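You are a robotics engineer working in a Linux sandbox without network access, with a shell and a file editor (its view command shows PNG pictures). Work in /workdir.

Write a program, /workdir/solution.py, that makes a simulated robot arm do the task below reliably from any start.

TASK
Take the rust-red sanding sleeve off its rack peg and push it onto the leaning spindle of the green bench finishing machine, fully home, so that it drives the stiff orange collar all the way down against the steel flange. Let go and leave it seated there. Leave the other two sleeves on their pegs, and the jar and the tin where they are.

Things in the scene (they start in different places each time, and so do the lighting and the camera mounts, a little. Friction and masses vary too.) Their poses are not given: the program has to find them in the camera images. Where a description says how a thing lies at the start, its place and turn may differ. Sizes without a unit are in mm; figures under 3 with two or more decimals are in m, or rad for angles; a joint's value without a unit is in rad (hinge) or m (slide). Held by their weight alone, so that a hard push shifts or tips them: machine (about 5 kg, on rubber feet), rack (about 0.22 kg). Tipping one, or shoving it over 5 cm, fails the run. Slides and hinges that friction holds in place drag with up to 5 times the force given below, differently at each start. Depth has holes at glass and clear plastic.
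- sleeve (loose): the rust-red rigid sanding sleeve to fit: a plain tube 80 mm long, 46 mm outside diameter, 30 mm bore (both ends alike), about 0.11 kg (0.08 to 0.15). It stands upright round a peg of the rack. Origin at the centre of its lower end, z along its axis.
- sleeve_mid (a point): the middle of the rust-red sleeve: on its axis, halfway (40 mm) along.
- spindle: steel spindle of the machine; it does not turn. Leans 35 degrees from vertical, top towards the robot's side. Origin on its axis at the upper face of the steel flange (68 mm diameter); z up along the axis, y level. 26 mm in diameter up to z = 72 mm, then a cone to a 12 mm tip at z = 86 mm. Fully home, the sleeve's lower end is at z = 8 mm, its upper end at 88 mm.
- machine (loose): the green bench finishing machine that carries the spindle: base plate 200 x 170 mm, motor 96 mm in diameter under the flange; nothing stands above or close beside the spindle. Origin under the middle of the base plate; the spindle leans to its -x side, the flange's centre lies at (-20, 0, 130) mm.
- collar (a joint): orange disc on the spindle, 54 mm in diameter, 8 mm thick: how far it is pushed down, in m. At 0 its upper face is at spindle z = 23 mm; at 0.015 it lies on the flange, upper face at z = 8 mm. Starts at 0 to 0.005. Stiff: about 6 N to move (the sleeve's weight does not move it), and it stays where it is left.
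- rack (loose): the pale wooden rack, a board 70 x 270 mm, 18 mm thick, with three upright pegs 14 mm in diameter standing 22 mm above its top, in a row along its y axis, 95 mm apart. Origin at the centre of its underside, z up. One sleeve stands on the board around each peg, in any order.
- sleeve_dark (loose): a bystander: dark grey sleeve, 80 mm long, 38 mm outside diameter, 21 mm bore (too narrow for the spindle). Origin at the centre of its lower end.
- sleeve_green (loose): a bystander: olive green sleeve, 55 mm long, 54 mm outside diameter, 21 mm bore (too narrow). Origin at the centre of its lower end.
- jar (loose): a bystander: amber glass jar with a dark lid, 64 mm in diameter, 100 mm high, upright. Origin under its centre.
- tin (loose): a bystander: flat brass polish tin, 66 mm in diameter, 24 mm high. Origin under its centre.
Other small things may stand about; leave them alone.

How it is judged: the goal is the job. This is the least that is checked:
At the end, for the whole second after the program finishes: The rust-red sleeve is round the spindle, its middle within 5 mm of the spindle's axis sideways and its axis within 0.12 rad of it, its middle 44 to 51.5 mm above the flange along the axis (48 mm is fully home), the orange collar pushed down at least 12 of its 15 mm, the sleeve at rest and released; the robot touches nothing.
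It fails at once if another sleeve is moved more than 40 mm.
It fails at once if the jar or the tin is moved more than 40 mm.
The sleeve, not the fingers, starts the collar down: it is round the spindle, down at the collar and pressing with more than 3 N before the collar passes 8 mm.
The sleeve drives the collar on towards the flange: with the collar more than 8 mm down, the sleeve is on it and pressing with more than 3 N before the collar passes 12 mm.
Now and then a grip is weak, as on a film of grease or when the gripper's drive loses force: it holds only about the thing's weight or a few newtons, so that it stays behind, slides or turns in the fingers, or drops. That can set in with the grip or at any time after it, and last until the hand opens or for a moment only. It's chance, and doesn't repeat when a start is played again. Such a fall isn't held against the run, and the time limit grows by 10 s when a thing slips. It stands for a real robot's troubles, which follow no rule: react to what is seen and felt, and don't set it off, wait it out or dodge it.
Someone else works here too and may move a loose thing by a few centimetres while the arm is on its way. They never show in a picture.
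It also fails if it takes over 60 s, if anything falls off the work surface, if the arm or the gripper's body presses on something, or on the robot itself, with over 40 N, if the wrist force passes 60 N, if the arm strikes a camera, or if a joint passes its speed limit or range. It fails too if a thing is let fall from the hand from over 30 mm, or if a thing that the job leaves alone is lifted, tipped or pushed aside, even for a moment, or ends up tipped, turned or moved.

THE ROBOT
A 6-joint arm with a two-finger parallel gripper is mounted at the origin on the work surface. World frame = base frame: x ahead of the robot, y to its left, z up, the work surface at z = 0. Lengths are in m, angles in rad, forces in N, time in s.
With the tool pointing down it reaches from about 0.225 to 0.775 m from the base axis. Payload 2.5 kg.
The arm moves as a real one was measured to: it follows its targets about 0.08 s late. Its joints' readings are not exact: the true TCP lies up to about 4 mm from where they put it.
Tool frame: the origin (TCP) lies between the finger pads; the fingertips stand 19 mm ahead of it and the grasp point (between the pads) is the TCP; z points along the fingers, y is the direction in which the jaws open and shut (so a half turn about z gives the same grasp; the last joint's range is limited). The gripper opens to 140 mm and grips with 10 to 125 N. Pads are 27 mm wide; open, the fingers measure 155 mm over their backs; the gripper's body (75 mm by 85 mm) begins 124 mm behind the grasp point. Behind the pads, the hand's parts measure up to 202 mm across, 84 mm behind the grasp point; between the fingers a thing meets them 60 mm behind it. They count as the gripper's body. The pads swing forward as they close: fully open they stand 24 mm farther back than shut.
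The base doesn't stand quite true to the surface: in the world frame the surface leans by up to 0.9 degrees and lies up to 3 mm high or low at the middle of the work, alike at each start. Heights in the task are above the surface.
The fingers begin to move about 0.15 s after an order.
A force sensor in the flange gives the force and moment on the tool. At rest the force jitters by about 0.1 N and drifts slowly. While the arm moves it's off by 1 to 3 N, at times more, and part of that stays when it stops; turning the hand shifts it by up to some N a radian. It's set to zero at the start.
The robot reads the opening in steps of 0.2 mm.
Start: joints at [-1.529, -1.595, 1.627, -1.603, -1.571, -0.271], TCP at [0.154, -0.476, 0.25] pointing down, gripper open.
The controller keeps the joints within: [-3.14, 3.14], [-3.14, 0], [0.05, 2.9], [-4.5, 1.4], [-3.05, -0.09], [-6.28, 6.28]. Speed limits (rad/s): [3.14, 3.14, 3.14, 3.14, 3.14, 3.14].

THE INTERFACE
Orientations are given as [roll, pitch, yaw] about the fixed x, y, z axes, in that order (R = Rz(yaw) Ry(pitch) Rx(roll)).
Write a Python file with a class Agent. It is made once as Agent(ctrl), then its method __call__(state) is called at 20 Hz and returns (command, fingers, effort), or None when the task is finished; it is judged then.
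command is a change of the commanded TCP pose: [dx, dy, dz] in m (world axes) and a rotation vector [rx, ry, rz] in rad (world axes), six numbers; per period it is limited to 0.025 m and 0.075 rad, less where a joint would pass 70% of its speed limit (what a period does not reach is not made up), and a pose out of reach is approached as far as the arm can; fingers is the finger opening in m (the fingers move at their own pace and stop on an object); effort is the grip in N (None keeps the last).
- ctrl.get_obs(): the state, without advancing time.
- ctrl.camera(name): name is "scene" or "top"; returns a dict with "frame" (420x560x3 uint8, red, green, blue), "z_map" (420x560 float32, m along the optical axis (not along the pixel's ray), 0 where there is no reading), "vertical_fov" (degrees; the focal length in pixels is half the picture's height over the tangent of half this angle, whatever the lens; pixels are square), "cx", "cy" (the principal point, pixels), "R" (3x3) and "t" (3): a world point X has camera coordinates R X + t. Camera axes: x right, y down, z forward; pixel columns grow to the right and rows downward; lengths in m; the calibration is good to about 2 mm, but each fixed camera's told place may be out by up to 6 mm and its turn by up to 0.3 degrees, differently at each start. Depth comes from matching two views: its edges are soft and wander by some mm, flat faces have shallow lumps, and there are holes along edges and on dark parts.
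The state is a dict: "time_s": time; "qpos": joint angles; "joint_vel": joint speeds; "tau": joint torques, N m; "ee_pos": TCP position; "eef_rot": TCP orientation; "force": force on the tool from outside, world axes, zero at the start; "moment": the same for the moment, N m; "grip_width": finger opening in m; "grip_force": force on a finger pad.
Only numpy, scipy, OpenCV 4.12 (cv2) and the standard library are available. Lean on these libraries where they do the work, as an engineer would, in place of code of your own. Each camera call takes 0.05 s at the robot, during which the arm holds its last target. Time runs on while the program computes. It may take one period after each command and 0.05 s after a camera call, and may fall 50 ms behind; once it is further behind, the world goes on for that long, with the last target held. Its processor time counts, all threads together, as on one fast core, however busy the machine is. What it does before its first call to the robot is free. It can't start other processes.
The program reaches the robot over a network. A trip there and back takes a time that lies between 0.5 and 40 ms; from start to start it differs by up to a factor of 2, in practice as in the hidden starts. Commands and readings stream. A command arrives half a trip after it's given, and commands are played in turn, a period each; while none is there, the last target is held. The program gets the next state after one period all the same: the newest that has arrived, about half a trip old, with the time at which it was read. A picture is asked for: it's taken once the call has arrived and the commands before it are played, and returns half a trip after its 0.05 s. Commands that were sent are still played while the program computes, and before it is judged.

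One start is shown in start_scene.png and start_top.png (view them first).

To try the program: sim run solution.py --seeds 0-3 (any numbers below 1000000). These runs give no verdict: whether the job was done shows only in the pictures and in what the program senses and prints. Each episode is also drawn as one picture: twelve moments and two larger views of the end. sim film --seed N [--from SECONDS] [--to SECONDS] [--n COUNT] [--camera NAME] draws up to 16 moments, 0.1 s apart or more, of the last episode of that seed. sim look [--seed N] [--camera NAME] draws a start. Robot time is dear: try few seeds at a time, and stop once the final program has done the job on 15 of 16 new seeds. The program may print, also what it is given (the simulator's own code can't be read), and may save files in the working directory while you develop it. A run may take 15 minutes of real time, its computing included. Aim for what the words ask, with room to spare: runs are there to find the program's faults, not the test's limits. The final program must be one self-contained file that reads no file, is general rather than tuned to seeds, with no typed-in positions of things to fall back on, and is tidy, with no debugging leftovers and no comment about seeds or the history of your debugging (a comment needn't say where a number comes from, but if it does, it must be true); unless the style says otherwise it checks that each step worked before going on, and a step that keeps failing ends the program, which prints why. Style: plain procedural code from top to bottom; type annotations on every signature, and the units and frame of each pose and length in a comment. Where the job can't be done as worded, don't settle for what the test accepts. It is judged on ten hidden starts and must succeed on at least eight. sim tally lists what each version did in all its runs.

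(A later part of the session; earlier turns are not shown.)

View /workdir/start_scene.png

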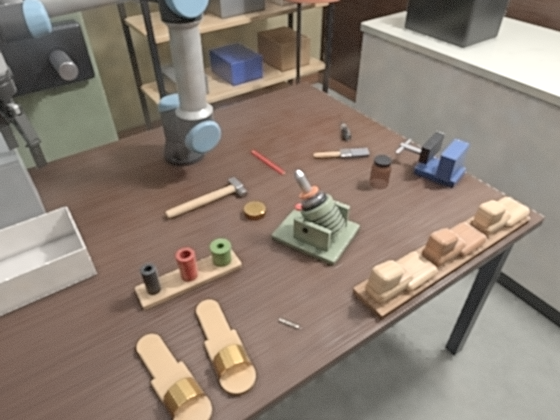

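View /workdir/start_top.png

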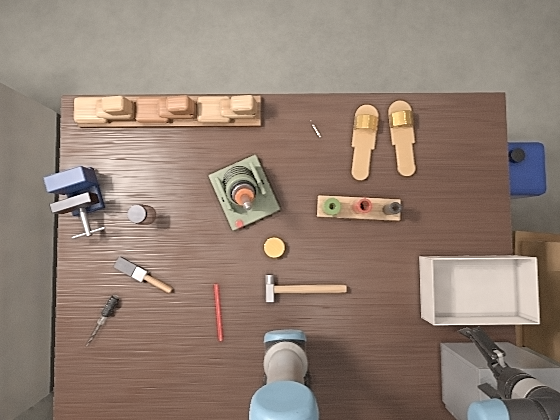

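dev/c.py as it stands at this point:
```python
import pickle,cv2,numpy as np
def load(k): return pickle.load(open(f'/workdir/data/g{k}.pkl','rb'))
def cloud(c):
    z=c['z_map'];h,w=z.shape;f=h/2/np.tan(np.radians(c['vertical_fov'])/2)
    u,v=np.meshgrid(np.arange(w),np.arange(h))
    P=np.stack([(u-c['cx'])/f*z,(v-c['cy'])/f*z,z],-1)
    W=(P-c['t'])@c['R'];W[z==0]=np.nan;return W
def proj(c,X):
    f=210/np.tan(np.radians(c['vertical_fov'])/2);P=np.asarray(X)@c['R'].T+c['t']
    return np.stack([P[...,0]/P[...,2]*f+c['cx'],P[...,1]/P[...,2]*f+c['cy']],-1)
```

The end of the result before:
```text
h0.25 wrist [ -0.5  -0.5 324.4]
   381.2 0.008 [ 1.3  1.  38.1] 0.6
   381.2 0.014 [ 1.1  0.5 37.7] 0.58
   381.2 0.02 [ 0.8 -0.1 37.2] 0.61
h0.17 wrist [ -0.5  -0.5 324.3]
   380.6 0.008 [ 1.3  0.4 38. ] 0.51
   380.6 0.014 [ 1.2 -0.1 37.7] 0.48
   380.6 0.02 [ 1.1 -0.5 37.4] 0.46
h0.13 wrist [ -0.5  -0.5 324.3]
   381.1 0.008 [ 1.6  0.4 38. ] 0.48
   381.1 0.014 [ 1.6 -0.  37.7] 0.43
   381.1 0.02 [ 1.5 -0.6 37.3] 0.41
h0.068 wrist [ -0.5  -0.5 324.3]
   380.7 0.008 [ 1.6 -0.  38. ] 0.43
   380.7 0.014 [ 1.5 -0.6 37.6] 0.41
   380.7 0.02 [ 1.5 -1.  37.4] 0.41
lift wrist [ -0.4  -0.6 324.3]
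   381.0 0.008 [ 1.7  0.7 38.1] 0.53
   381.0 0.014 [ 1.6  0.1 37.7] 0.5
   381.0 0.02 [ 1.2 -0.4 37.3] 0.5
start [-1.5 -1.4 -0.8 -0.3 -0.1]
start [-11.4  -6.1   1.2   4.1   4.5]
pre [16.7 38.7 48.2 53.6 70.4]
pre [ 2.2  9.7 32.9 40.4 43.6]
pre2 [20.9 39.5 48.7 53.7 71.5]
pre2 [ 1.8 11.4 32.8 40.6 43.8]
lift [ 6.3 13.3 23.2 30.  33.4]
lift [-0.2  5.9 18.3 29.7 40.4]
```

```bash
cd /workdir; cat > solution.py <<'E'
"""Fit the rust-red sanding sleeve onto the leaning spindle and push it home.

Things are found roughly by colour and depth, then exactly by fitting their known outlines to the
colour edges. The held sleeve is measured against the spindle in the same pictures, so that the
errors of the cameras and the arm cancel. The last stretch is steered by force.

Unless a comment says otherwise: lengths in m, angles in rad, forces in N, times in s, and points,
directions and rotations in the world frame.
"""
from collections.abc import Callable, Generator, Sequence
from dataclasses import dataclass, field
from itertools import product
from typing import Any, NamedTuple

import cv2
import numpy as np
from scipy import ndimage
from scipy.optimize import least_squares
from scipy.spatial import cKDTree
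from scipy.spatial.transform import Rotation

Array = np.ndarray
Command = tuple[Array, float, float]  # pose change (m, rad, world), opening (m), grip (N)
Steps = Generator[Command, None, Any]

X, Y, Z = np.eye(3)

# The sleeve and the rack (m).
SLEEVE_RADIUS = 0.023
SLEEVE_LENGTH = 0.080
RACK_TOP = 0.018  # above the surface

# The machine (m, machine frame).
PLATE = np.array([[x, y, 0.020] for x, y in product((-0.100, 0.100), (-0.085, 0.085))])
FLANGE = np.array([-0.020, 0.0, 0.130])
SPINDLE_LEAN = Rotation.from_euler("y", -35, degrees=True)

# Heights along the spindle, above the flange (m).
TIP = 0.086
CONE_BASE = 0.072
COLLAR_TOP = 0.023  # the highest it can be
HOME = 0.008  # the sleeve's lower end when seated
VIEWING = 0.185  # the TCP, where both cameras see the machine and what is in the hand

# The robot (m, tool frame unless said otherwise).
FINGERTIP = 0.019
PAD_HALF_WIDTH = 0.0135
WRIST = np.array([0.0, 0.0, -0.324])  # where the last two joint axes cross
WRIST_CAP = np.array([0.0, 0.0, -0.372])  # middle of the round blue cap on the tool's axis
CAP_RADIUS = 0.038
CAP_THICKNESS = 0.012
SHOULDER = np.array([0.0, 0.0, 0.1625])  # world frame
WORK_MIDDLE = np.array([0.5, 0.0, 0.0])  # world frame: on the surface, in the middle of the reach
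TRAVEL_HEIGHT = 0.28  # world frame: TCP height at which a held sleeve clears everything

# The grip.
GRIP_OFFSET = 0.010  # m, TCP above the sleeve's middle, along the sleeve
OPEN = 0.080  # m, finger opening
SHUT = 0.032  # m, finger opening: less than the sleeve, more than the spindle
HOLDING = 0.039  # m, a narrower opening means that the hand is empty
GRIP_FORCE = 90.0  # N

PERIOD = 0.05  # s
SEATING_FORCE = 40.0  # N: more than the stiffest collar takes, well under the wrist's limit
TRIES = 5

# Weights of red, green and blue that make each thing stand out from what is around it.
RED = np.array([1.0, -2.0, 1.0], np.float32)
GREEN = np.array([-0.85, 1.0, 0.0], np.float32)
BLUE = np.array([-1.0, 0.0, 1.0], np.float32)


class StepFailed(Exception):
    """A step did not work, and the job can be taken up again with an empty hand."""


class GiveUp(Exception):
    """The job cannot go on."""


class Pose(NamedTuple):
    pos: Array  # m, world
    rot: Rotation  # own frame to world


class Sleeve(NamedTuple):
    mid: Array  # m, world (tool frame where it is called `held`)
    axis: Array  # unit vector in the same frame, towards the upper or gripped end


class View(NamedTuple):
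    rgb: Array
    depth: Array  # m along the optical axis, inf where there is no reading
    points: Array  # m, world, one per pixel, nan where there is no reading
    camera: Pose
    focal: float  # pixels
    centre: Array  # pixels


@dataclass
class Robot:
    ctrl: Any
    state: dict
    target: Pose  # the commanded TCP pose
    opening: float  # m, commanded
    carrying: bool = False
    lean: Rotation = field(default_factory=Rotation.identity)  # work surface to world
    fixes: dict[str, Pose] = field(default_factory=dict)  # per camera: told world to true world


# ---------------------------------------------------------------- geometry

def unit(vector: Array) -> Array:
    return vector / np.linalg.norm(vector)


def angle_between(a: Array, b: Array) -> float:
    """The angle (rad) between two unit vectors."""
    return float(np.arccos(np.clip(a @ b, -1.0, 1.0)))


def level_across(axis: Array) -> Array:
    """A level unit vector at right angles to `axis`."""
    across = np.cross(Z, axis)
    return unit(across) if np.linalg.norm(across) > 1e-6 else Y


def frame(y: Array, z: Array) -> Rotation:
    """The orientation that has the given z axis, and its y axis as near to `y` as can be."""
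    return Rotation.align_vectors([z, y], [Z, Y], weights=[np.inf, 1.0])[0]


def cylinder(mid: Array, axis: Array, radius: float, length: float) -> Array:
    """Points round both rims of a cylinder (m, world)."""
    across = level_across(axis)
    turn = np.linspace(0.0, 2 * np.pi, 32, endpoint=False)[:, None]
    rim = mid + radius * (np.cos(turn) * across + np.sin(turn) * np.cross(axis, across))
    return np.vstack([rim + axis * length / 2, rim - axis * length / 2])


def height(bot: Robot, points: Array) -> Array:
    """Height (m) above the work surface of world points."""
    return (points - WORK_MIDDLE) @ bot.lean.apply(Z)


def at_height(bot: Robot, point: Array, above: float) -> Array:
    """The world point (m) over or under `point` that lies `above` m over the work surface."""
    return point + (above - height(bot, point)) * Z


def along_spindle(spindle: Pose, point: Array) -> float:
    """Height (m) of a world point above the flange, along the spindle."""
    return float((point - spindle.pos) @ spindle.rot.apply(Z))


def tool_pose(bot: Robot) -> Pose:
    return Pose(np.array(bot.state["ee_pos"]), Rotation.from_euler("xyz", bot.state["eef_rot"]))


def to_tool(tool: Pose, sleeve: Sleeve) -> Sleeve:
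    """A sleeve's pose, from the world frame to the tool frame."""
    return Sleeve(*tool.rot.inv().apply([sleeve.mid - tool.pos, sleeve.axis]))


def to_world(tool: Pose, held: Sleeve) -> Sleeve:
    """A sleeve's pose, from the tool frame to the world frame."""
    return Sleeve(tool.pos + tool.rot.apply(held.mid), tool.rot.apply(held.axis))


def reachable(tool: Pose) -> bool:
    """Whether the arm is neither stretched out nor folded up at this TCP pose."""
    wrist = tool.pos + tool.rot.apply(WRIST) - SHOULDER  # m, world axes
    return bool(0.33 < np.linalg.norm(wrist) < 0.81 and np.linalg.norm(wrist[:2]) > 0.17)


# ---------------------------------------------------------------- pictures

def make_view(shot: dict, fix: Pose | None) -> View:
    """A camera's picture, with its told pose corrected by `fix`."""
    rot = Rotation.from_matrix(shot["R"]).inv()
    camera = Pose(-rot.apply(shot["t"]), rot)
    if fix is not None:
        camera = Pose(fix.pos + fix.rot.apply(camera.pos), fix.rot * camera.rot)
    depth = np.where(shot["z_map"] > 0, shot["z_map"], np.nan)
    rows, cols = np.indices(depth.shape)
    focal = depth.shape[0] / 2 / np.tan(np.radians(shot["vertical_fov"]) / 2)
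    rays = np.dstack([(cols - shot["cx"]) / focal, (rows - shot["cy"]) / focal, np.ones(depth.shape)])
    points = camera.pos + (rays * depth[..., None]) @ camera.rot.as_matrix().T
    return View(shot["frame"].astype(np.float32), np.where(np.isnan(depth), np.inf, depth), points,
                camera, focal, np.array([shot["cx"], shot["cy"]]))


def look(bot: Robot) -> list[View]:
    """The top view and the scene view, in that order."""
    shots = {name: bot.ctrl.camera(name) for name in ("top", "scene")}
    return [make_view(shot, bot.fixes.get(name)) for name, shot in shots.items()]


def project(view: View, points: Array) -> Array:
    """Column, row (pixels) and depth (m) of world points."""
    local = (points - view.camera.pos) @ view.camera.rot.as_matrix()
    return np.c_[local[:, :2] / local[:, 2:] * view.focal + view.centre, local[:, 2]]


def hand_cover(view: View, tool: Pose, opening: float) -> Array:
    """The pixels that the finger nearer the camera may cover; `opening` in m."""
    cover = np.zeros(view.depth.shape, np.uint8)
    sideways = tool.rot.inv().apply(view.camera.pos - tool.pos)[1]
    if abs(sideways) > opening / 2:
        half = PAD_HALF_WIDTH + 0.004
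        pad = np.array(list(product((-half, half), (opening / 2 - 0.002, opening / 2 + 0.014),
                                    (-0.06, FINGERTIP + 0.004))))  # m, tool frame
        corners = project(view, tool.pos + tool.rot.apply(pad * [1, np.sign(sideways), 1]))
        cv2.fillConvexPoly(cover, cv2.convexHull(corners[:, :2].round().astype(np.int32)), 1)
    return cover > 0


def nearest_depth(view: View, hand: tuple[Pose, float] | None = None) -> Array:
    """Per pixel, the depth (m) of the nearest thing close by; 0 behind a finger of `hand`."""
    nearest = ndimage.minimum_filter(view.depth, 5)
    return nearest if hand is None else np.where(hand_cover(view, *hand), 0.0, nearest)


def find_edges(view: View, image: Array, nearest: Array, solid: Array, reach: float,
               contrast: float) -> tuple[Array, Array, int]:
    """Edges of `image` within `reach` pixels of the outline of a convex solid (m, world).

    Returns the edges (pixels), the outline's outward normals there, and the outline's length
    (pixels). Parts of the outline that are hidden behind something nearer are left out.
    """
    corners = project(view, solid)
    order = cv2.convexHull(corners[:, :2].astype(np.float32), returnPoints=False)[:, 0]
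    loop = corners[np.r_[order, order[0]]]
    sides = np.diff(loop, axis=0)
    lengths = np.linalg.norm(sides[:, :2], axis=1)
    starts = np.r_[0.0, np.cumsum(lengths)]
    stations = np.arange(0.0, starts[-1], 1.0)
    side = np.searchsorted(starts, stations, side="right") - 1
    heading = sides[side] / lengths[side, None]
    outline = loop[side] + heading * (stations - starts[side])[:, None]
    normals = np.c_[heading[:, 1], -heading[:, 0]]

    offsets = np.arange(-reach - 1, reach + 1.1, 0.25)
    probes = (outline[:, None, :2] + normals[:, None] * offsets[:, None]).astype(np.float32)
    profiles = cv2.remap(image, probes[..., 0], probes[..., 1], cv2.INTER_CUBIC)
    fall = -4 * ndimage.gaussian_filter1d(profiles, 3, axis=1, order=1, mode="nearest")[:, 4:-4]
    peak = fall.argmax(axis=1)
    edges = outline[:, :2] + normals * offsets[4:-4][peak, None]
    in_front = ndimage.map_coordinates(np.minimum(nearest, 10.0), edges[:, ::-1].T, order=0)
    good = ((fall.max(axis=1) > contrast) & (peak > 0) & (peak < fall.shape[1] - 1)
            & (in_front > outline[:, 2] - 0.07))
    return edges[good], normals[good], len(stations)


def fit_outline(views: Sequence[View], nearest: Sequence[Array], colour: Array, contrast: float,
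                solid: Callable[[Array], Array], spread: Sequence[float]) -> tuple[Array, float]:
    """Adjust the parameters of a convex solid, from zero, until its outline lies on colour edges.

    `solid` gives the corners (m, world); `spread` is how far each parameter is likely to be out.
    Returns the parameters and the share of the outline that lies on an edge.
    """
    images = [view.rgb @ colour for view in views]
    params = np.zeros(len(spread))

    def misfit(trial: Array) -> Array:
        corners = solid(trial)
        gaps = [(edges * normals).sum(axis=1) - (normals @ project(view, corners)[:, :2].T).max(axis=1)
                for view, (edges, normals, _) in zip(views, found)]  # pixels
        return np.concatenate([*gaps, 0.5 * trial / spread])

    for reach in (8.0, 5.0, 3.0, 2.0):
        found = [find_edges(view, image, near, solid(params), reach, contrast)
                 for view, image, near in zip(views, images, nearest)]
        fit = least_squares(misfit, params, loss="soft_l1" if reach > 4 else "cauchy",
                            f_scale=0.8, x_scale=spread, max_nfev=8, ftol=1e-3)
        params = fit.x
    on_edge = np.count_nonzero(np.abs(fit.fun[:-len(spread)]) < 1.2)
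    return params, on_edge / sum(length for _, _, length in found)


# ---------------------------------------------------------------- finding things

def find_spindle(bot: Robot, top: View) -> Pose | None:
    """The spindle's frame, from the machine's base plate in the top view; None if it is hidden."""
    red, green, blue = np.moveaxis(top.rgb, -1, 0)
    above = height(bot, top.points)
    paint = (red < 1.04 * green) & (blue < 0.93 * green) & (above > 0.008) & (above < 0.16)
    blobs, count = ndimage.label(ndimage.binary_closing(paint))
    if count == 0:
        return None
    body = paint & (blobs == 1 + np.bincount(blobs.ravel())[1:].argmax())
    (x, y), size, turn = cv2.minAreaRect((1000 * top.points[body][:, :2]).astype(np.float32))  # mm
    centre = at_height(bot, np.array([x, y, 0.0]) / 1000, 0.0)
    nearest = [nearest_depth(top)]

    def machine(change: Array, yaw: float) -> Pose:
        return Pose(centre + bot.lean.apply([change[0], change[1], 0.0]),
                    bot.lean * Rotation.from_euler("z", yaw + change[2]))

    def fit_plate(yaw: float) -> tuple[float, Pose]:
        def plate(change: Array) -> Array:
            pose = machine(change, yaw)
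            return pose.pos + pose.rot.apply(PLATE)
        change, support = fit_outline([top], nearest, GREEN, 2.0, plate, (0.02, 0.02, 0.2))
        return support, machine(change, yaw)

    support, pose = max((fit_plate(np.radians(turn + extra)) for extra in (0, 90)),
                        key=lambda result: result[0])
    if support < 0.55:
        return None
    rot = pose.rot
    if rot.apply(X) @ pose.pos < 0:  # the spindle leans towards the robot's side
        rot = rot * Rotation.from_euler("z", np.pi)
    return Pose(pose.pos + rot.apply(FLANGE), rot * SPINDLE_LEAN)


def find_red_lump(bot: Robot, views: Sequence[View]) -> Array | None:
    """The rough middle (m, world) of the largest rust-red thing that rises from the surface."""
    clouds = []
    for view in views:
        red, green, blue = np.moveaxis(view.rgb + 8, -1, 0)
        points = view.points[red * blue > 1.22 * green * green]
        above = height(bot, points)
        points = points[(above > 0.02) & (above < 0.4) & (np.linalg.norm(points, axis=1) < 1.0)]
        rays = points - view.camera.pos
        clouds.append(points + 0.6 * SLEEVE_RADIUS * rays / np.linalg.norm(rays, axis=1)[:, None])
    cloud = np.vstack(clouds)
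    if len(cloud) == 0:
        return None
    tree = cKDTree(cloud)
    densest = cloud[tree.query_ball_point(cloud, 0.035, return_length=True).argmax()]
    lump = cloud[tree.query_ball_point(densest, 0.06)]
    return lump.mean(axis=0) if len(lump) >= 60 else None


def fit_sleeve(views: Sequence[View], guesses: Sequence[Sleeve], shifts: Sequence[Array],
               turns: Sequence[Array], hand: tuple[Pose, float] | None = None) -> Sleeve | None:
    """The best fit of the sleeve's outline, or None if there is no good one.

    Each guess may move along the world directions `shifts` and turn about the world axes `turns`.
    `hand` is the TCP pose and opening (m) of a hand that is in the way.
    """
    nearest = [nearest_depth(view, hand) for view in views]
    shift_axes, turn_axes = np.reshape(shifts, (-1, 3)), np.reshape(turns, (-1, 3))
    spread = [0.02] * len(shifts) + [0.2] * len(turns)

    def moved(guess: Sleeve, change: Array) -> Sleeve:
        turn = Rotation.from_rotvec(change[len(shifts):] @ turn_axes)
        return Sleeve(guess.mid + change[:len(shifts)] @ shift_axes, turn.apply(guess.axis))

    def fit(guess: Sleeve) -> tuple[float, Sleeve]:
        def solid(change: Array) -> Array:  # blur draws the colour edges in by about 1 mm
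            return cylinder(*moved(guess, change), SLEEVE_RADIUS - 0.001, SLEEVE_LENGTH - 0.002)
        change, support = fit_outline(views, nearest, RED, 5.0, solid, spread)
        return support, moved(guess, change)

    support, sleeve = max(map(fit, guesses), key=lambda result: result[0])
    return sleeve if support > 0.2 else None


def find_loose_sleeve(bot: Robot, views: Sequence[View]) -> Sleeve | None:
    """The sleeve wherever it stands, lies or leans, with the arm out of the way."""
    lump = find_red_lump(bot, views)
    if lump is None:
        return None
    axes = [Z] + [np.array([np.cos(a), np.sin(a), 0.0]) for a in np.radians([0, 45, 90, 135])]
    sleeve = fit_sleeve(views, [Sleeve(lump, axis) for axis in axes], (X, Y, Z), (X, Y, Z))
    if sleeve is None:
        return None
    up = bot.lean.apply(Z)
    rise = sleeve.axis @ up
    if abs(rise) > np.cos(0.15):
        return Sleeve(sleeve.mid, up)
    if abs(rise) < 0.1:
        return Sleeve(sleeve.mid, unit(sleeve.axis - rise * up))
    return Sleeve(sleeve.mid, np.sign(rise) * sleeve.axis)


def find_held_sleeve(bot: Robot, views: Sequence[View], held: Sleeve) -> Sleeve | None:
    """The sleeve in the hand (tool frame), which may have slid or turned away from `held`."""
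    tool = tool_pose(bot)
    jaws = tool.rot.apply(Y)
    expected = to_world(tool, held)
    guesses = [expected]
    lump = find_red_lump(bot, views)
    if lump is not None and np.linalg.norm(lump - tool.pos) < 0.08:
        guesses += [Sleeve(lump, Rotation.from_rotvec(turn * jaws).apply(expected.axis))
                    for turn in (-0.6, 0.0, 0.6)]
    sleeve = fit_sleeve(views, guesses, (X, Y, Z), (jaws,), (tool, 2 * SLEEVE_RADIUS))
    return None if sleeve is None else to_tool(tool, sleeve)


def find_threaded_sleeve(bot: Robot, views: Sequence[View], spindle: Pose) -> float | None:
    """Height (m) above the flange of the sleeve's lower end; None if it is not on the spindle."""
    axis = spindle.rot.apply(Z)
    guesses = [Sleeve(spindle.pos + (end + SLEEVE_LENGTH / 2) * axis, axis)
               for end in (HOME, COLLAR_TOP, 2 * COLLAR_TOP)]
    sleeve = fit_sleeve(views, guesses, (X, Y, Z), (), (tool_pose(bot), bot.state["grip_width"]))
    if sleeve is None or np.linalg.norm(np.cross(sleeve.mid - spindle.pos, axis)) > 0.008:
        return None
    return along_spindle(spindle, sleeve.mid) - SLEEVE_LENGTH / 2


# ---------------------------------------------------------------- calibration

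def fit_surface(view: View) -> tuple[Array, Array]:
    """The work surface as one camera sees it: its point (m) at WORK_MIDDLE, and its normal."""
    points = view.points[::3, ::3].reshape(-1, 3) - WORK_MIDDLE
    points = points[(np.abs(points) < [0.3, 0.5, 0.03]).all(axis=1)]
    terms = np.c_[points[:, :2], np.ones(len(points))]
    plane = least_squares(lambda p: terms @ p - points[:, 2], [0.0, 0.0, np.median(points[:, 2])],
                          jac=lambda p: terms, loss="arctan", f_scale=0.006).x
    return WORK_MIDDLE + plane[2] * Z, unit(np.array([-plane[0], -plane[1], 1.0]))


def shift_camera(bot: Robot, name: str, shift: Array) -> None:
    """Move all that a camera sees by `shift` (m, world)."""
    bot.fixes[name] = Pose(bot.fixes[name].pos + shift, bot.fixes[name].rot)


def register_cameras(bot: Robot) -> None:
    """Make the two cameras agree on the work surface and on the sleeve as it stands on the rack."""
    surfaces = [fit_surface(view) for view in look(bot)]
    up = unit(sum(normal for _, normal in surfaces))
    bot.lean = Rotation.align_vectors([up], [Z])[0]
    for name, (point, normal) in zip(("top", "scene"), surfaces):
        turn = Rotation.align_vectors([up], [normal])[0]
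        bot.fixes[name] = Pose(WORK_MIDDLE - turn.apply(point), turn)
    places = []
    for view in look(bot):
        lump = find_red_lump(bot, [view])
        if lump is None:
            raise GiveUp("the rust-red sleeve is not in sight of both cameras")
        guess = Sleeve(at_height(bot, lump, RACK_TOP + SLEEVE_LENGTH / 2), up)
        sleeve = fit_sleeve([view], [guess], bot.lean.apply([X, Y]), ())
        if sleeve is None:
            raise GiveUp("the rust-red sleeve does not stand on the rack")
        places.append(sleeve.mid)
    shift_camera(bot, "scene", places[0] - places[1])


def register_hand(bot: Robot) -> Array:
    """Make the cameras agree with the arm on its wrist cap; returns their shift (m, world)."""
    top, _ = look(bot)
    tool = tool_pose(bot)

    def cap(change: Array) -> Array:
        mid = tool.pos + tool.rot.apply(WRIST_CAP) + [change[0], change[1], 0.0]
        return cylinder(mid, tool.rot.apply(Z), CAP_RADIUS, CAP_THICKNESS)

    change, support = fit_outline([top], [nearest_depth(top)], BLUE, 4.0, cap, (0.02, 0.02))
    if support < 0.5:
        print("the wrist cap is not in sight: going by the top camera's told place")
        return np.zeros(3)
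    shift = -np.array([change[0], change[1], 0.0])
    for name in bot.fixes:
        shift_camera(bot, name, shift)
    return shift


# ---------------------------------------------------------------- motion

def command(bot: Robot, target: Pose) -> Steps:
    """One period towards `target`; notices when a carried sleeve has left the hand."""
    change = np.r_[target.pos - bot.target.pos, (target.rot * bot.target.rot.inv()).as_rotvec()]
    bot.target = target
    yield change, bot.opening, GRIP_FORCE
    if bot.carrying and bot.state["grip_width"] < HOLDING:
        bot.carrying = False
        raise StepFailed("the sleeve slipped out of the hand")


def hold(bot: Robot, seconds: float) -> Steps:
    for _ in range(round(seconds / PERIOD)):
        yield from command(bot, bot.target)


def glide(bot: Robot, goal: Pose, speed: float = 0.4) -> Steps:
    """A smooth straight move at up to `speed` (m/s), ending at rest with the TCP at `goal`."""
    for _ in range(3):
        start = bot.target
        shift, turn = goal.pos - start.pos, (goal.rot * start.rot.inv()).as_rotvec()
        seconds = np.pi / 2 * max(np.linalg.norm(shift) / speed, np.linalg.norm(turn) / 1.3)
        seconds = max(seconds, np.sqrt(np.linalg.norm(shift) * np.pi ** 2 / 2 / 1.2))  # 1.2 m/s^2
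        periods = int(seconds / PERIOD) + 1
        for share in (1 - np.cos(np.pi * np.arange(1, periods + 1) / periods)) / 2:
            yield from command(bot, Pose(start.pos + share * shift,
                                         Rotation.from_rotvec(share * turn) * start.rot))
        yield from hold(bot, 0.25)
        tool = tool_pose(bot)
        if np.linalg.norm(tool.pos - goal.pos) < 0.002 and (tool.rot * goal.rot.inv()).magnitude() < 0.01:
            return
        yield from hold(bot, 0.2)
        bot.target = tool_pose(bot)  # what the controller did not reach is not made up
    raise GiveUp("the arm cannot reach the pose it needs")


def travel(bot: Robot, goal: Pose) -> Steps:
    """Move to `goal` by way of the travel height."""
    if bot.target.pos[2] < TRAVEL_HEIGHT - 0.04:
        yield from glide(bot, Pose(np.r_[bot.target.pos[:2], TRAVEL_HEIGHT], bot.target.rot), 0.3)
    if goal.pos[2] < TRAVEL_HEIGHT - 0.04:
        yield from glide(bot, Pose(np.r_[goal.pos[:2], TRAVEL_HEIGHT - 0.03], goal.rot))
    yield from glide(bot, goal)


def feel_along(bot: Robot, direction: Array, distance: float, speed: float, limit: float,
               zero: Array) -> Steps:
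    """Advance by `distance` (m) at up to `speed` (m/s), giving way to sideways forces.

    The hand slows as the force against it nears `limit` (N), counted from the reading `zero`.
    Returns True if that force stopped it short.
    """
    start = bot.target.pos
    stopped = 0
    while (left := distance - (bot.target.pos - start) @ direction) > 1e-5:
        force = bot.state["force"] - zero
        against = -force @ direction
        sideways = force + against * direction
        excess = max(np.linalg.norm(sideways) - 3.0, 0.0)
        give = sideways / (excess + 3.0) * min(1.2e-5 * excess, 0.0004)  # m in this period
        advance = speed * PERIOD * np.clip(1 - against / (1.15 * limit), -1.0, 1.0)
        stopped = stopped + 1 if against > limit or np.linalg.norm(force) > limit + 10 else 0
        if stopped >= 4:
            return True
        yield from command(bot, Pose(bot.target.pos + min(advance, left) * direction + give,
                                     bot.target.rot))
    return False


def shifted(pose: Pose, shift: Array) -> Pose:
    """`pose` moved by `shift` (m, world)."""
    return Pose(pose.pos + shift, pose.rot)


def close_hand(bot: Robot) -> Steps:
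    """Close gently on the sleeve and check that it is between the fingers."""
    for bot.opening in np.r_[np.linspace(0.066, 0.044, 8), SHUT]:
        yield from hold(bot, PERIOD)
    yield from hold(bot, 0.35)
    if not HOLDING < bot.state["grip_width"] < 2 * SLEEVE_RADIUS + 0.004:
        raise StepFailed("the fingers did not close on the sleeve")
    bot.carrying = True


def open_hand(bot: Robot) -> Steps:
    bot.carrying = False
    bot.opening = OPEN
    for _ in range(30):
        yield from hold(bot, PERIOD)
        if bot.state["grip_width"] > OPEN - 0.005:
            return
    raise GiveUp("the hand does not open")


# ---------------------------------------------------------------- picking up

def clearance(tool: Pose, obstacles: Array) -> float:
    """The least distance (m) from world points to the open hand and the space that it came through."""
    local = np.abs(tool.rot.inv().apply(obstacles - tool.pos) + [0.0, 0.0, 0.3])
    boxes = ((PAD_HALF_WIDTH, OPEN / 2 + 0.012, FINGERTIP), (0.02, 0.065, -0.04),
             (0.02, 0.095, -0.065), (0.045, 0.095, -0.12))  # m, tool frame: half x, half y, front z
    return min(np.linalg.norm(np.maximum(local - [x, y, z + 0.3], 0.0), axis=1).min(initial=1.0)
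               for x, y, z in boxes)


def plan_grasp(bot: Robot, top: View, sleeve: Sleeve) -> tuple[Pose, Sleeve]:
    """The best TCP pose for gripping the sleeve, and the sleeve with its axis to the gripped end.

    A standing sleeve is taken along its axis, a lying one at a slant.
    """
    points = top.points.reshape(-1, 3)
    points = points[(np.linalg.norm(points - sleeve.mid, axis=1) < 0.3) & (height(bot, points) > 0.012)]
    offsets = points - sleeve.mid
    own = ((np.abs(offsets @ sleeve.axis) < SLEEVE_LENGTH / 2 + 0.012)
           & (np.linalg.norm(np.cross(offsets, sleeve.axis), axis=1) < SLEEVE_RADIUS + 0.012))
    obstacles = points[~own][::2]
    standing = sleeve.axis[2] > np.cos(0.15)
    rolls = np.radians(np.arange(0, 360, 15 if standing else 180))
    slants = np.radians([0] if standing else [0, 45, 60])
    options = []
    for end, roll, slant in product((1, -1), rolls, slants):
        axis = end * sleeve.axis
        jaws = Rotation.from_rotvec(roll * axis).apply(level_across(axis))
        for side in (1, -1) if slant else (1,):
            rot = frame(jaws, Rotation.from_rotvec(side * slant * jaws).apply(-axis))
            pos = sleeve.mid + GRIP_OFFSET * axis
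            tips = pos + rot.apply([[x, 0.0, FINGERTIP] for x in (-PAD_HALF_WIDTH, PAD_HALF_WIDTH)])
            tool = Pose(pos + max(0.008 - height(bot, tips).min(), 0.0) * Z, rot)
            if angle_between(rot.apply(Z), -Z) > np.radians(50) or not reachable(tool):
                continue
            room = clearance(tool, obstacles)
            if room > 0.002:
                turn = (rot * bot.target.rot.inv()).magnitude()
                inward = 0.0 if standing else axis @ unit(sleeve.mid)
                cost = -100 * min(room, 0.03) + 0.15 * turn + slant + 0.3 * inward
                options.append((cost, tool, Sleeve(sleeve.mid, axis)))
    if not options:
        raise GiveUp("the sleeve lies where the hand cannot get at it")
    return min(options, key=lambda option: option[0])[1:]


def approach(bot: Robot, grasp: Pose, sleeve: Sleeve, first: bool) -> Steps:
    """Bring the open hand round the sleeve, following it if it is moved. Returns the held pose."""
    held = to_tool(grasp, sleeve)
    forward = grasp.rot.apply(Z)
    yield from travel(bot, shifted(grasp, -0.10 * forward))
    if first:
        grasp = shifted(grasp, register_hand(bot))
    for standoff in (0.10, 0.065, 0.065, 0.065):  # m, back along the tool
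        if standoff < 0.10:
            yield from glide(bot, shifted(grasp, -standoff * forward), 0.15)
        views = look(bot)
        expected = to_world(grasp, held)
        guesses = [expected]
        lump = find_red_lump(bot, views)
        if lump is not None and np.linalg.norm(lump - expected.mid) < 0.08:
            guesses.append(Sleeve(np.r_[lump[:2], expected.mid[2]], expected.axis))
        seen = fit_sleeve(views, guesses, (X, Y), (), (tool_pose(bot), OPEN))
        if seen is None:
            if standoff == 0.10:
                raise StepFailed("the sleeve is not where it was")
            break
        grasp = shifted(grasp, seen.mid - expected.mid)
        if standoff < 0.10 and np.linalg.norm(seen.mid - expected.mid) < 0.004:
            break
    else:
        raise StepFailed("the sleeve does not keep still")
    yield from glide(bot, shifted(grasp, -0.012 * forward), 0.10)
    if (yield from feel_along(bot, forward, 0.012, 0.02, 8.0, bot.state["force"])):
        yield from glide(bot, shifted(bot.target, -0.006 * forward))
    yield from hold(bot, 0.15)
    return to_tool(bot.target, to_world(grasp, held))


def pick_up(bot: Robot, top: View, sleeve: Sleeve, first: bool) -> Steps:
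    """Grip the sleeve and see that it rises with the hand. Returns its pose in the tool frame."""
    grasp, sleeve = plan_grasp(bot, top, sleeve)
    held = yield from approach(bot, grasp, sleeve, first)
    grasp = bot.target
    test_lift = 0.014  # m: the sleeve is still round its peg
    for _ in range(3):
        yield from close_hand(bot)
        yield from glide(bot, shifted(grasp, test_lift * Z), 0.06)
        rest = to_world(grasp, held)
        guesses = [Sleeve(rest.mid + rise * Z, rest.axis) for rise in (0.0, test_lift)]
        seen = fit_sleeve(look(bot), guesses, (Z,), (), (tool_pose(bot), 2 * SLEEVE_RADIUS))
        if seen is None or seen.mid[2] - rest.mid[2] > test_lift / 2:
            return held
        print("the sleeve stayed behind: gripping again")
        yield from open_hand(bot)
        yield from glide(bot, grasp, 0.06)
    raise StepFailed("the sleeve does not come with the hand")


# ---------------------------------------------------------------- fitting

def on_axis(spindle: Pose, held: Sleeve, side: int, end: float) -> Pose:
    """The TCP pose that puts the held sleeve on the spindle's axis, its lower end `end` m above
    the flange, with the jaws level and the tool's y axis along `side` times the spindle's."""
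    axis = spindle.rot.apply(Z)
    rot = frame(side * spindle.rot.apply(Y), axis) * frame(Y, held.axis).inv()
    return Pose(spindle.pos + (end + SLEEVE_LENGTH / 2) * axis - rot.apply(held.mid), rot)


def viewing_pose(spindle: Pose, side: int) -> Pose:
    axis = spindle.rot.apply(Z)
    return Pose(spindle.pos + VIEWING * axis, frame(side * spindle.rot.apply(Y), -axis))


def choose_side(bot: Robot, spindle: Pose, held: Sleeve) -> int:
    """Which way round to hold the jaws: the shorter turn, unless that lays the tool too flat."""
    def cost(side: int) -> float:
        tool = on_axis(spindle, held, side, TIP)
        tilt = angle_between(tool.rot.apply(Z), -Z)
        return (tool.rot * bot.target.rot.inv()).magnitude() + 10 * (tilt > 0.85 or not reachable(tool))
    return min((1, -1), key=cost)


def line_up(bot: Robot, spindle: Pose, held: Sleeve) -> Steps:
    """Bring the sleeve in line just over the tip, by sight. Returns the spindle and held poses."""
    yield from travel(bot, viewing_pose(spindle, choose_side(bot, spindle, held)))
    for _ in range(5):
        views = look(bot)
        spindle = find_spindle(bot, views[0]) or spindle
        seen = find_held_sleeve(bot, views, held)
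        if seen is None:
            raise GiveUp("the sleeve cannot be seen in the hand")
        held = seen if angle_between(seen.axis, held.axis) > 0.05 else Sleeve(seen.mid, held.axis)
        side = choose_side(bot, spindle, held)
        entry = on_axis(spindle, held, side, TIP + 0.015)
        shift = np.linalg.norm(entry.pos - bot.target.pos)
        turn = (entry.rot * bot.target.rot.inv()).magnitude()
        if turn > 0.15:
            yield from glide(bot, on_axis(spindle, held, side, TIP + 0.045))
        yield from glide(bot, entry, 0.12)
        if shift < 0.005 and turn < 0.05:
            return spindle, held
    raise GiveUp("the sleeve does not stay in line with the spindle")


def lower_end(bot: Robot, spindle: Pose, held: Sleeve) -> float:
    """Commanded height (m) above the flange of the held sleeve's lower end."""
    return along_spindle(spindle, to_world(bot.target, held).mid) - SLEEVE_LENGTH / 2


def fingertip_room(bot: Robot, spindle: Pose) -> float:
    """How far (m) the hand may go down the spindle while the fingers keep off the collar."""
    tips = bot.target.pos + bot.target.rot.apply(
        [[x, 0.0, FINGERTIP] for x in (-PAD_HALF_WIDTH, PAD_HALF_WIDTH)])
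    return min(along_spindle(spindle, tip) for tip in tips) - COLLAR_TOP - 0.005


def thread(bot: Robot, spindle: Pose, held: Sleeve) -> Steps:
    """Slide the sleeve down the spindle to just over the collar. Returns the spindle and held poses."""
    for _ in range(3):
        spindle, held = yield from line_up(bot, spindle, held)
        down, zero, entry = -spindle.rot.apply(Z), bot.state["force"], bot.target
        for end, speed in ((CONE_BASE - 0.004, 0.02), (COLLAR_TOP + 0.007, 0.03)):  # m, m/s
            distance = min(lower_end(bot, spindle, held) - end, fingertip_room(bot, spindle))
            if (yield from feel_along(bot, down, distance, speed, 15.0, zero)):
                break
        yield from hold(bot, 0.2)
        end = find_threaded_sleeve(bot, look(bot), spindle)
        if end is not None and end < COLLAR_TOP + 0.025:
            return spindle, held
        print("the sleeve did not go onto the spindle: lining up again")
        yield from glide(bot, shifted(bot.target, ((entry.pos - bot.target.pos) @ down) * down), 0.06)
    raise GiveUp("the sleeve does not go onto the spindle")


def push_home(bot: Robot, spindle: Pose, held: Sleeve) -> Steps:
    """Push the held sleeve down the spindle and let go. Returns True if it met a hard stop."""
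    down, zero = -spindle.rot.apply(Z), bot.state["force"]
    distance = min(lower_end(bot, spindle, held) - HOME + 0.008, fingertip_room(bot, spindle))
    stopped = yield from feel_along(bot, down, distance, 0.008, SEATING_FORCE, zero)
    yield from hold(bot, 0.1)
    yield from glide(bot, shifted(bot.target, ((tool_pose(bot).pos - bot.target.pos) @ down) * down))
    yield from open_hand(bot)
    return stopped


def regrip(bot: Robot, spindle: Pose, end: float) -> Steps:
    """Grip the sleeve on the spindle, its lower end `end` m above the flange. Returns the held pose."""
    held = Sleeve(GRIP_OFFSET * Z, -Z)
    side = choose_side(bot, spindle, held)
    yield from travel(bot, viewing_pose(spindle, side))
    yield from glide(bot, on_axis(spindle, held, side, end), 0.12)
    yield from close_hand(bot)
    return held


def withdraw(bot: Robot, spindle: Pose) -> Steps:
    """Take the open hand back up the spindle's axis to the viewing pose."""
    back = VIEWING - along_spindle(spindle, bot.target.pos)
    yield from glide(bot, shifted(bot.target, back * spindle.rot.apply(Z)), 0.2)
    side = 1 if bot.target.rot.apply(Y) @ spindle.rot.apply(Y) > 0 else -1
    yield from glide(bot, viewing_pose(spindle, side))


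# ---------------------------------------------------------------- the job

def do_job(bot: Robot) -> Steps:
    """Look, do what is left to do, and look again, until the sleeve is felt and seen to be home."""
    parked = bot.target  # the arm hides nothing here
    register_cameras(bot)
    bot.opening = OPEN
    stopped = False
    for attempt in range(TRIES + 1):
        views = look(bot)
        spindle = find_spindle(bot, views[0])
        if spindle is None:
            raise GiveUp("the machine is not in sight")
        end = find_threaded_sleeve(bot, views, spindle)
        if stopped and end is not None and end < HOME + 0.004:
            print(f"the sleeve is home, its lower end seen {1000 * end:.1f} mm above the flange")
            return
        if attempt == TRIES:
            break
        try:
            if end is not None:
                print("the sleeve is on the spindle but not known to be home: pushing again")
                held = yield from regrip(bot, spindle, end)
            else:
                if attempt > 0:
                    yield from travel(bot, parked)
                    views = look(bot)
                sleeve = find_loose_sleeve(bot, views)
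                if sleeve is None:
                    raise StepFailed("the sleeve is not in sight")
                held = yield from pick_up(bot, views[0], sleeve, attempt == 0)
                spindle, held = yield from thread(bot, spindle, held)
            stopped = yield from push_home(bot, spindle, held)
            yield from withdraw(bot, spindle)
        except StepFailed as failure:
            print(failure)
            stopped = False
            yield from open_hand(bot)
            yield from glide(bot, shifted(bot.target, -0.08 * bot.target.rot.apply(Z)), 0.2)
            yield from travel(bot, parked)
    raise GiveUp(f"the sleeve is not home after {TRIES} tries")


class Agent:
    def __init__(self, ctrl: Any) -> None:
        state = ctrl.get_obs()
        start = Pose(np.array(state["ee_pos"]), Rotation.from_euler("xyz", state["eef_rot"]))
        self.bot = Robot(ctrl, state, start, state["grip_width"])
        self.steps = do_job(self.bot)

    def __call__(self, state: dict) -> Command | None:
        self.bot.state = state
        try:
            return next(self.steps, None)
        except GiveUp as reason:
            print(f"giving up: {reason}")
            return None
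E
cat > dev/t3.py <<'E'
import sys,time;sys.path.insert(0,'/workdir')
from solution import *
import solution as S
from c import load
np.set_printoptions(precision=1,suppress=True,linewidth=200)
fo=S.fit_outline
def f(*a):
    r=fo(*a);sup.append(round(r[1],2));return r
S.fit_outline=f
class C:
    def __init__(s,d): s.d=d;s.i=0
    def camera(s,n): s.i+=1;return s.d[n][(s.i//2)%4]
for k in range(8):
    sup=[];d=load(k);b=Robot(C(d),d['st'],None,.14);b.target=tool_pose(b);t=time.process_time()
    register_cameras(b);t1=time.process_time();v=look(b);sp=find_spindle(b,v[0]);t2=time.process_time();e=find_threaded_sleeve(b,v,sp);t3=time.process_time();sl=find_loose_sleeve(b,v);t4=time.process_time();g,_=plan_grasp(b,v[0],sl);t5=time.process_time()
    print(k,sp.pos*1e3,sp.rot.as_euler('xyz',True),e,sl.mid*1e3,height(b,sl.mid).round(4),g.rot.as_euler('xyz',True),sup,np.diff([t,t1,t2,t3,t4,t5])*1e3)
E
cd dev; OMP_NUM_THREADS=1 OPENBLAS_NUM_THREADS=1 python3 t3.py
```

```text
0 [598.4 216.6 130.8] [  0.4 -34.6  -8. ] None [ 411.6 -335.7   55.9] 0.0576 [179.7   0.5 -75.8] [np.float64(0.85), np.float64(0.96), np.float64(0.16), np.float64(0.91), np.float64(0.21), np.float64(0.2), np.float64(0.2), np.float64(0.91), np.float64(0.58), np.float64(0.88), np.float64(0.92), np.float64(0.45)] [107.8  49.4  64.9 185.4  20.2]
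1 [493.9 337.4 133. ] [  0.7 -35.   27.1] 0.008213760953843616 [ 442.6 -184.4   56.3] 0.0577 [-180.     0.6  -66.2] [np.float64(0.91), np.float64(0.89), np.float64(0.92), np.float64(0.25), np.float64(0.31), np.float64(0.27), np.float64(0.2), np.float64(0.79), np.float64(0.53), np.float64(0.8), np.float64(0.83), np.float64(0.47)] [ 86.7  52.7  62.7 161.3  19.2]
2 [506.3 116.  130.9] [  0.5 -34.8  -5.4] 0.005961194047015478 [ 611.4 -234.9   56.1] 0.0582 [179.9   0.5 -91.2] [np.float64(0.82), np.float64(0.96), np.float64(0.34), np.float64(0.97), np.float64(0.25), np.float64(0.23), np.float64(0.17), np.float64(0.93), np.float64(0.58), np.float64(0.44), np.float64(0.62), np.float64(0.49)] [ 81.2  47.2  61.3 173.3  19.2]
Traceback (most recent call last):
  File "/workdir/dev/t3.py", line 15, in <module>
    register_cameras(b);t1=time.process_time();v=look(b);sp=find_spindle(b,v[0]);t2=time.process_time();e=find_threaded_sleeve(b,v,sp);t3=time.process_time();sl=find_loose_sleeve(b,v);t4=time.process_time();g,_=plan_grasp(b,v[0],sl);t5=time.process_time()
    ~~~~~~~~~~~~~~~~^^^
  File "/workdir/solution.py", line 437, in register_cameras
    raise GiveUp("the rust-red sleeve does not stand on the rack")
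solution.GiveUp: the rust-red sleeve does not stand on the rack
```

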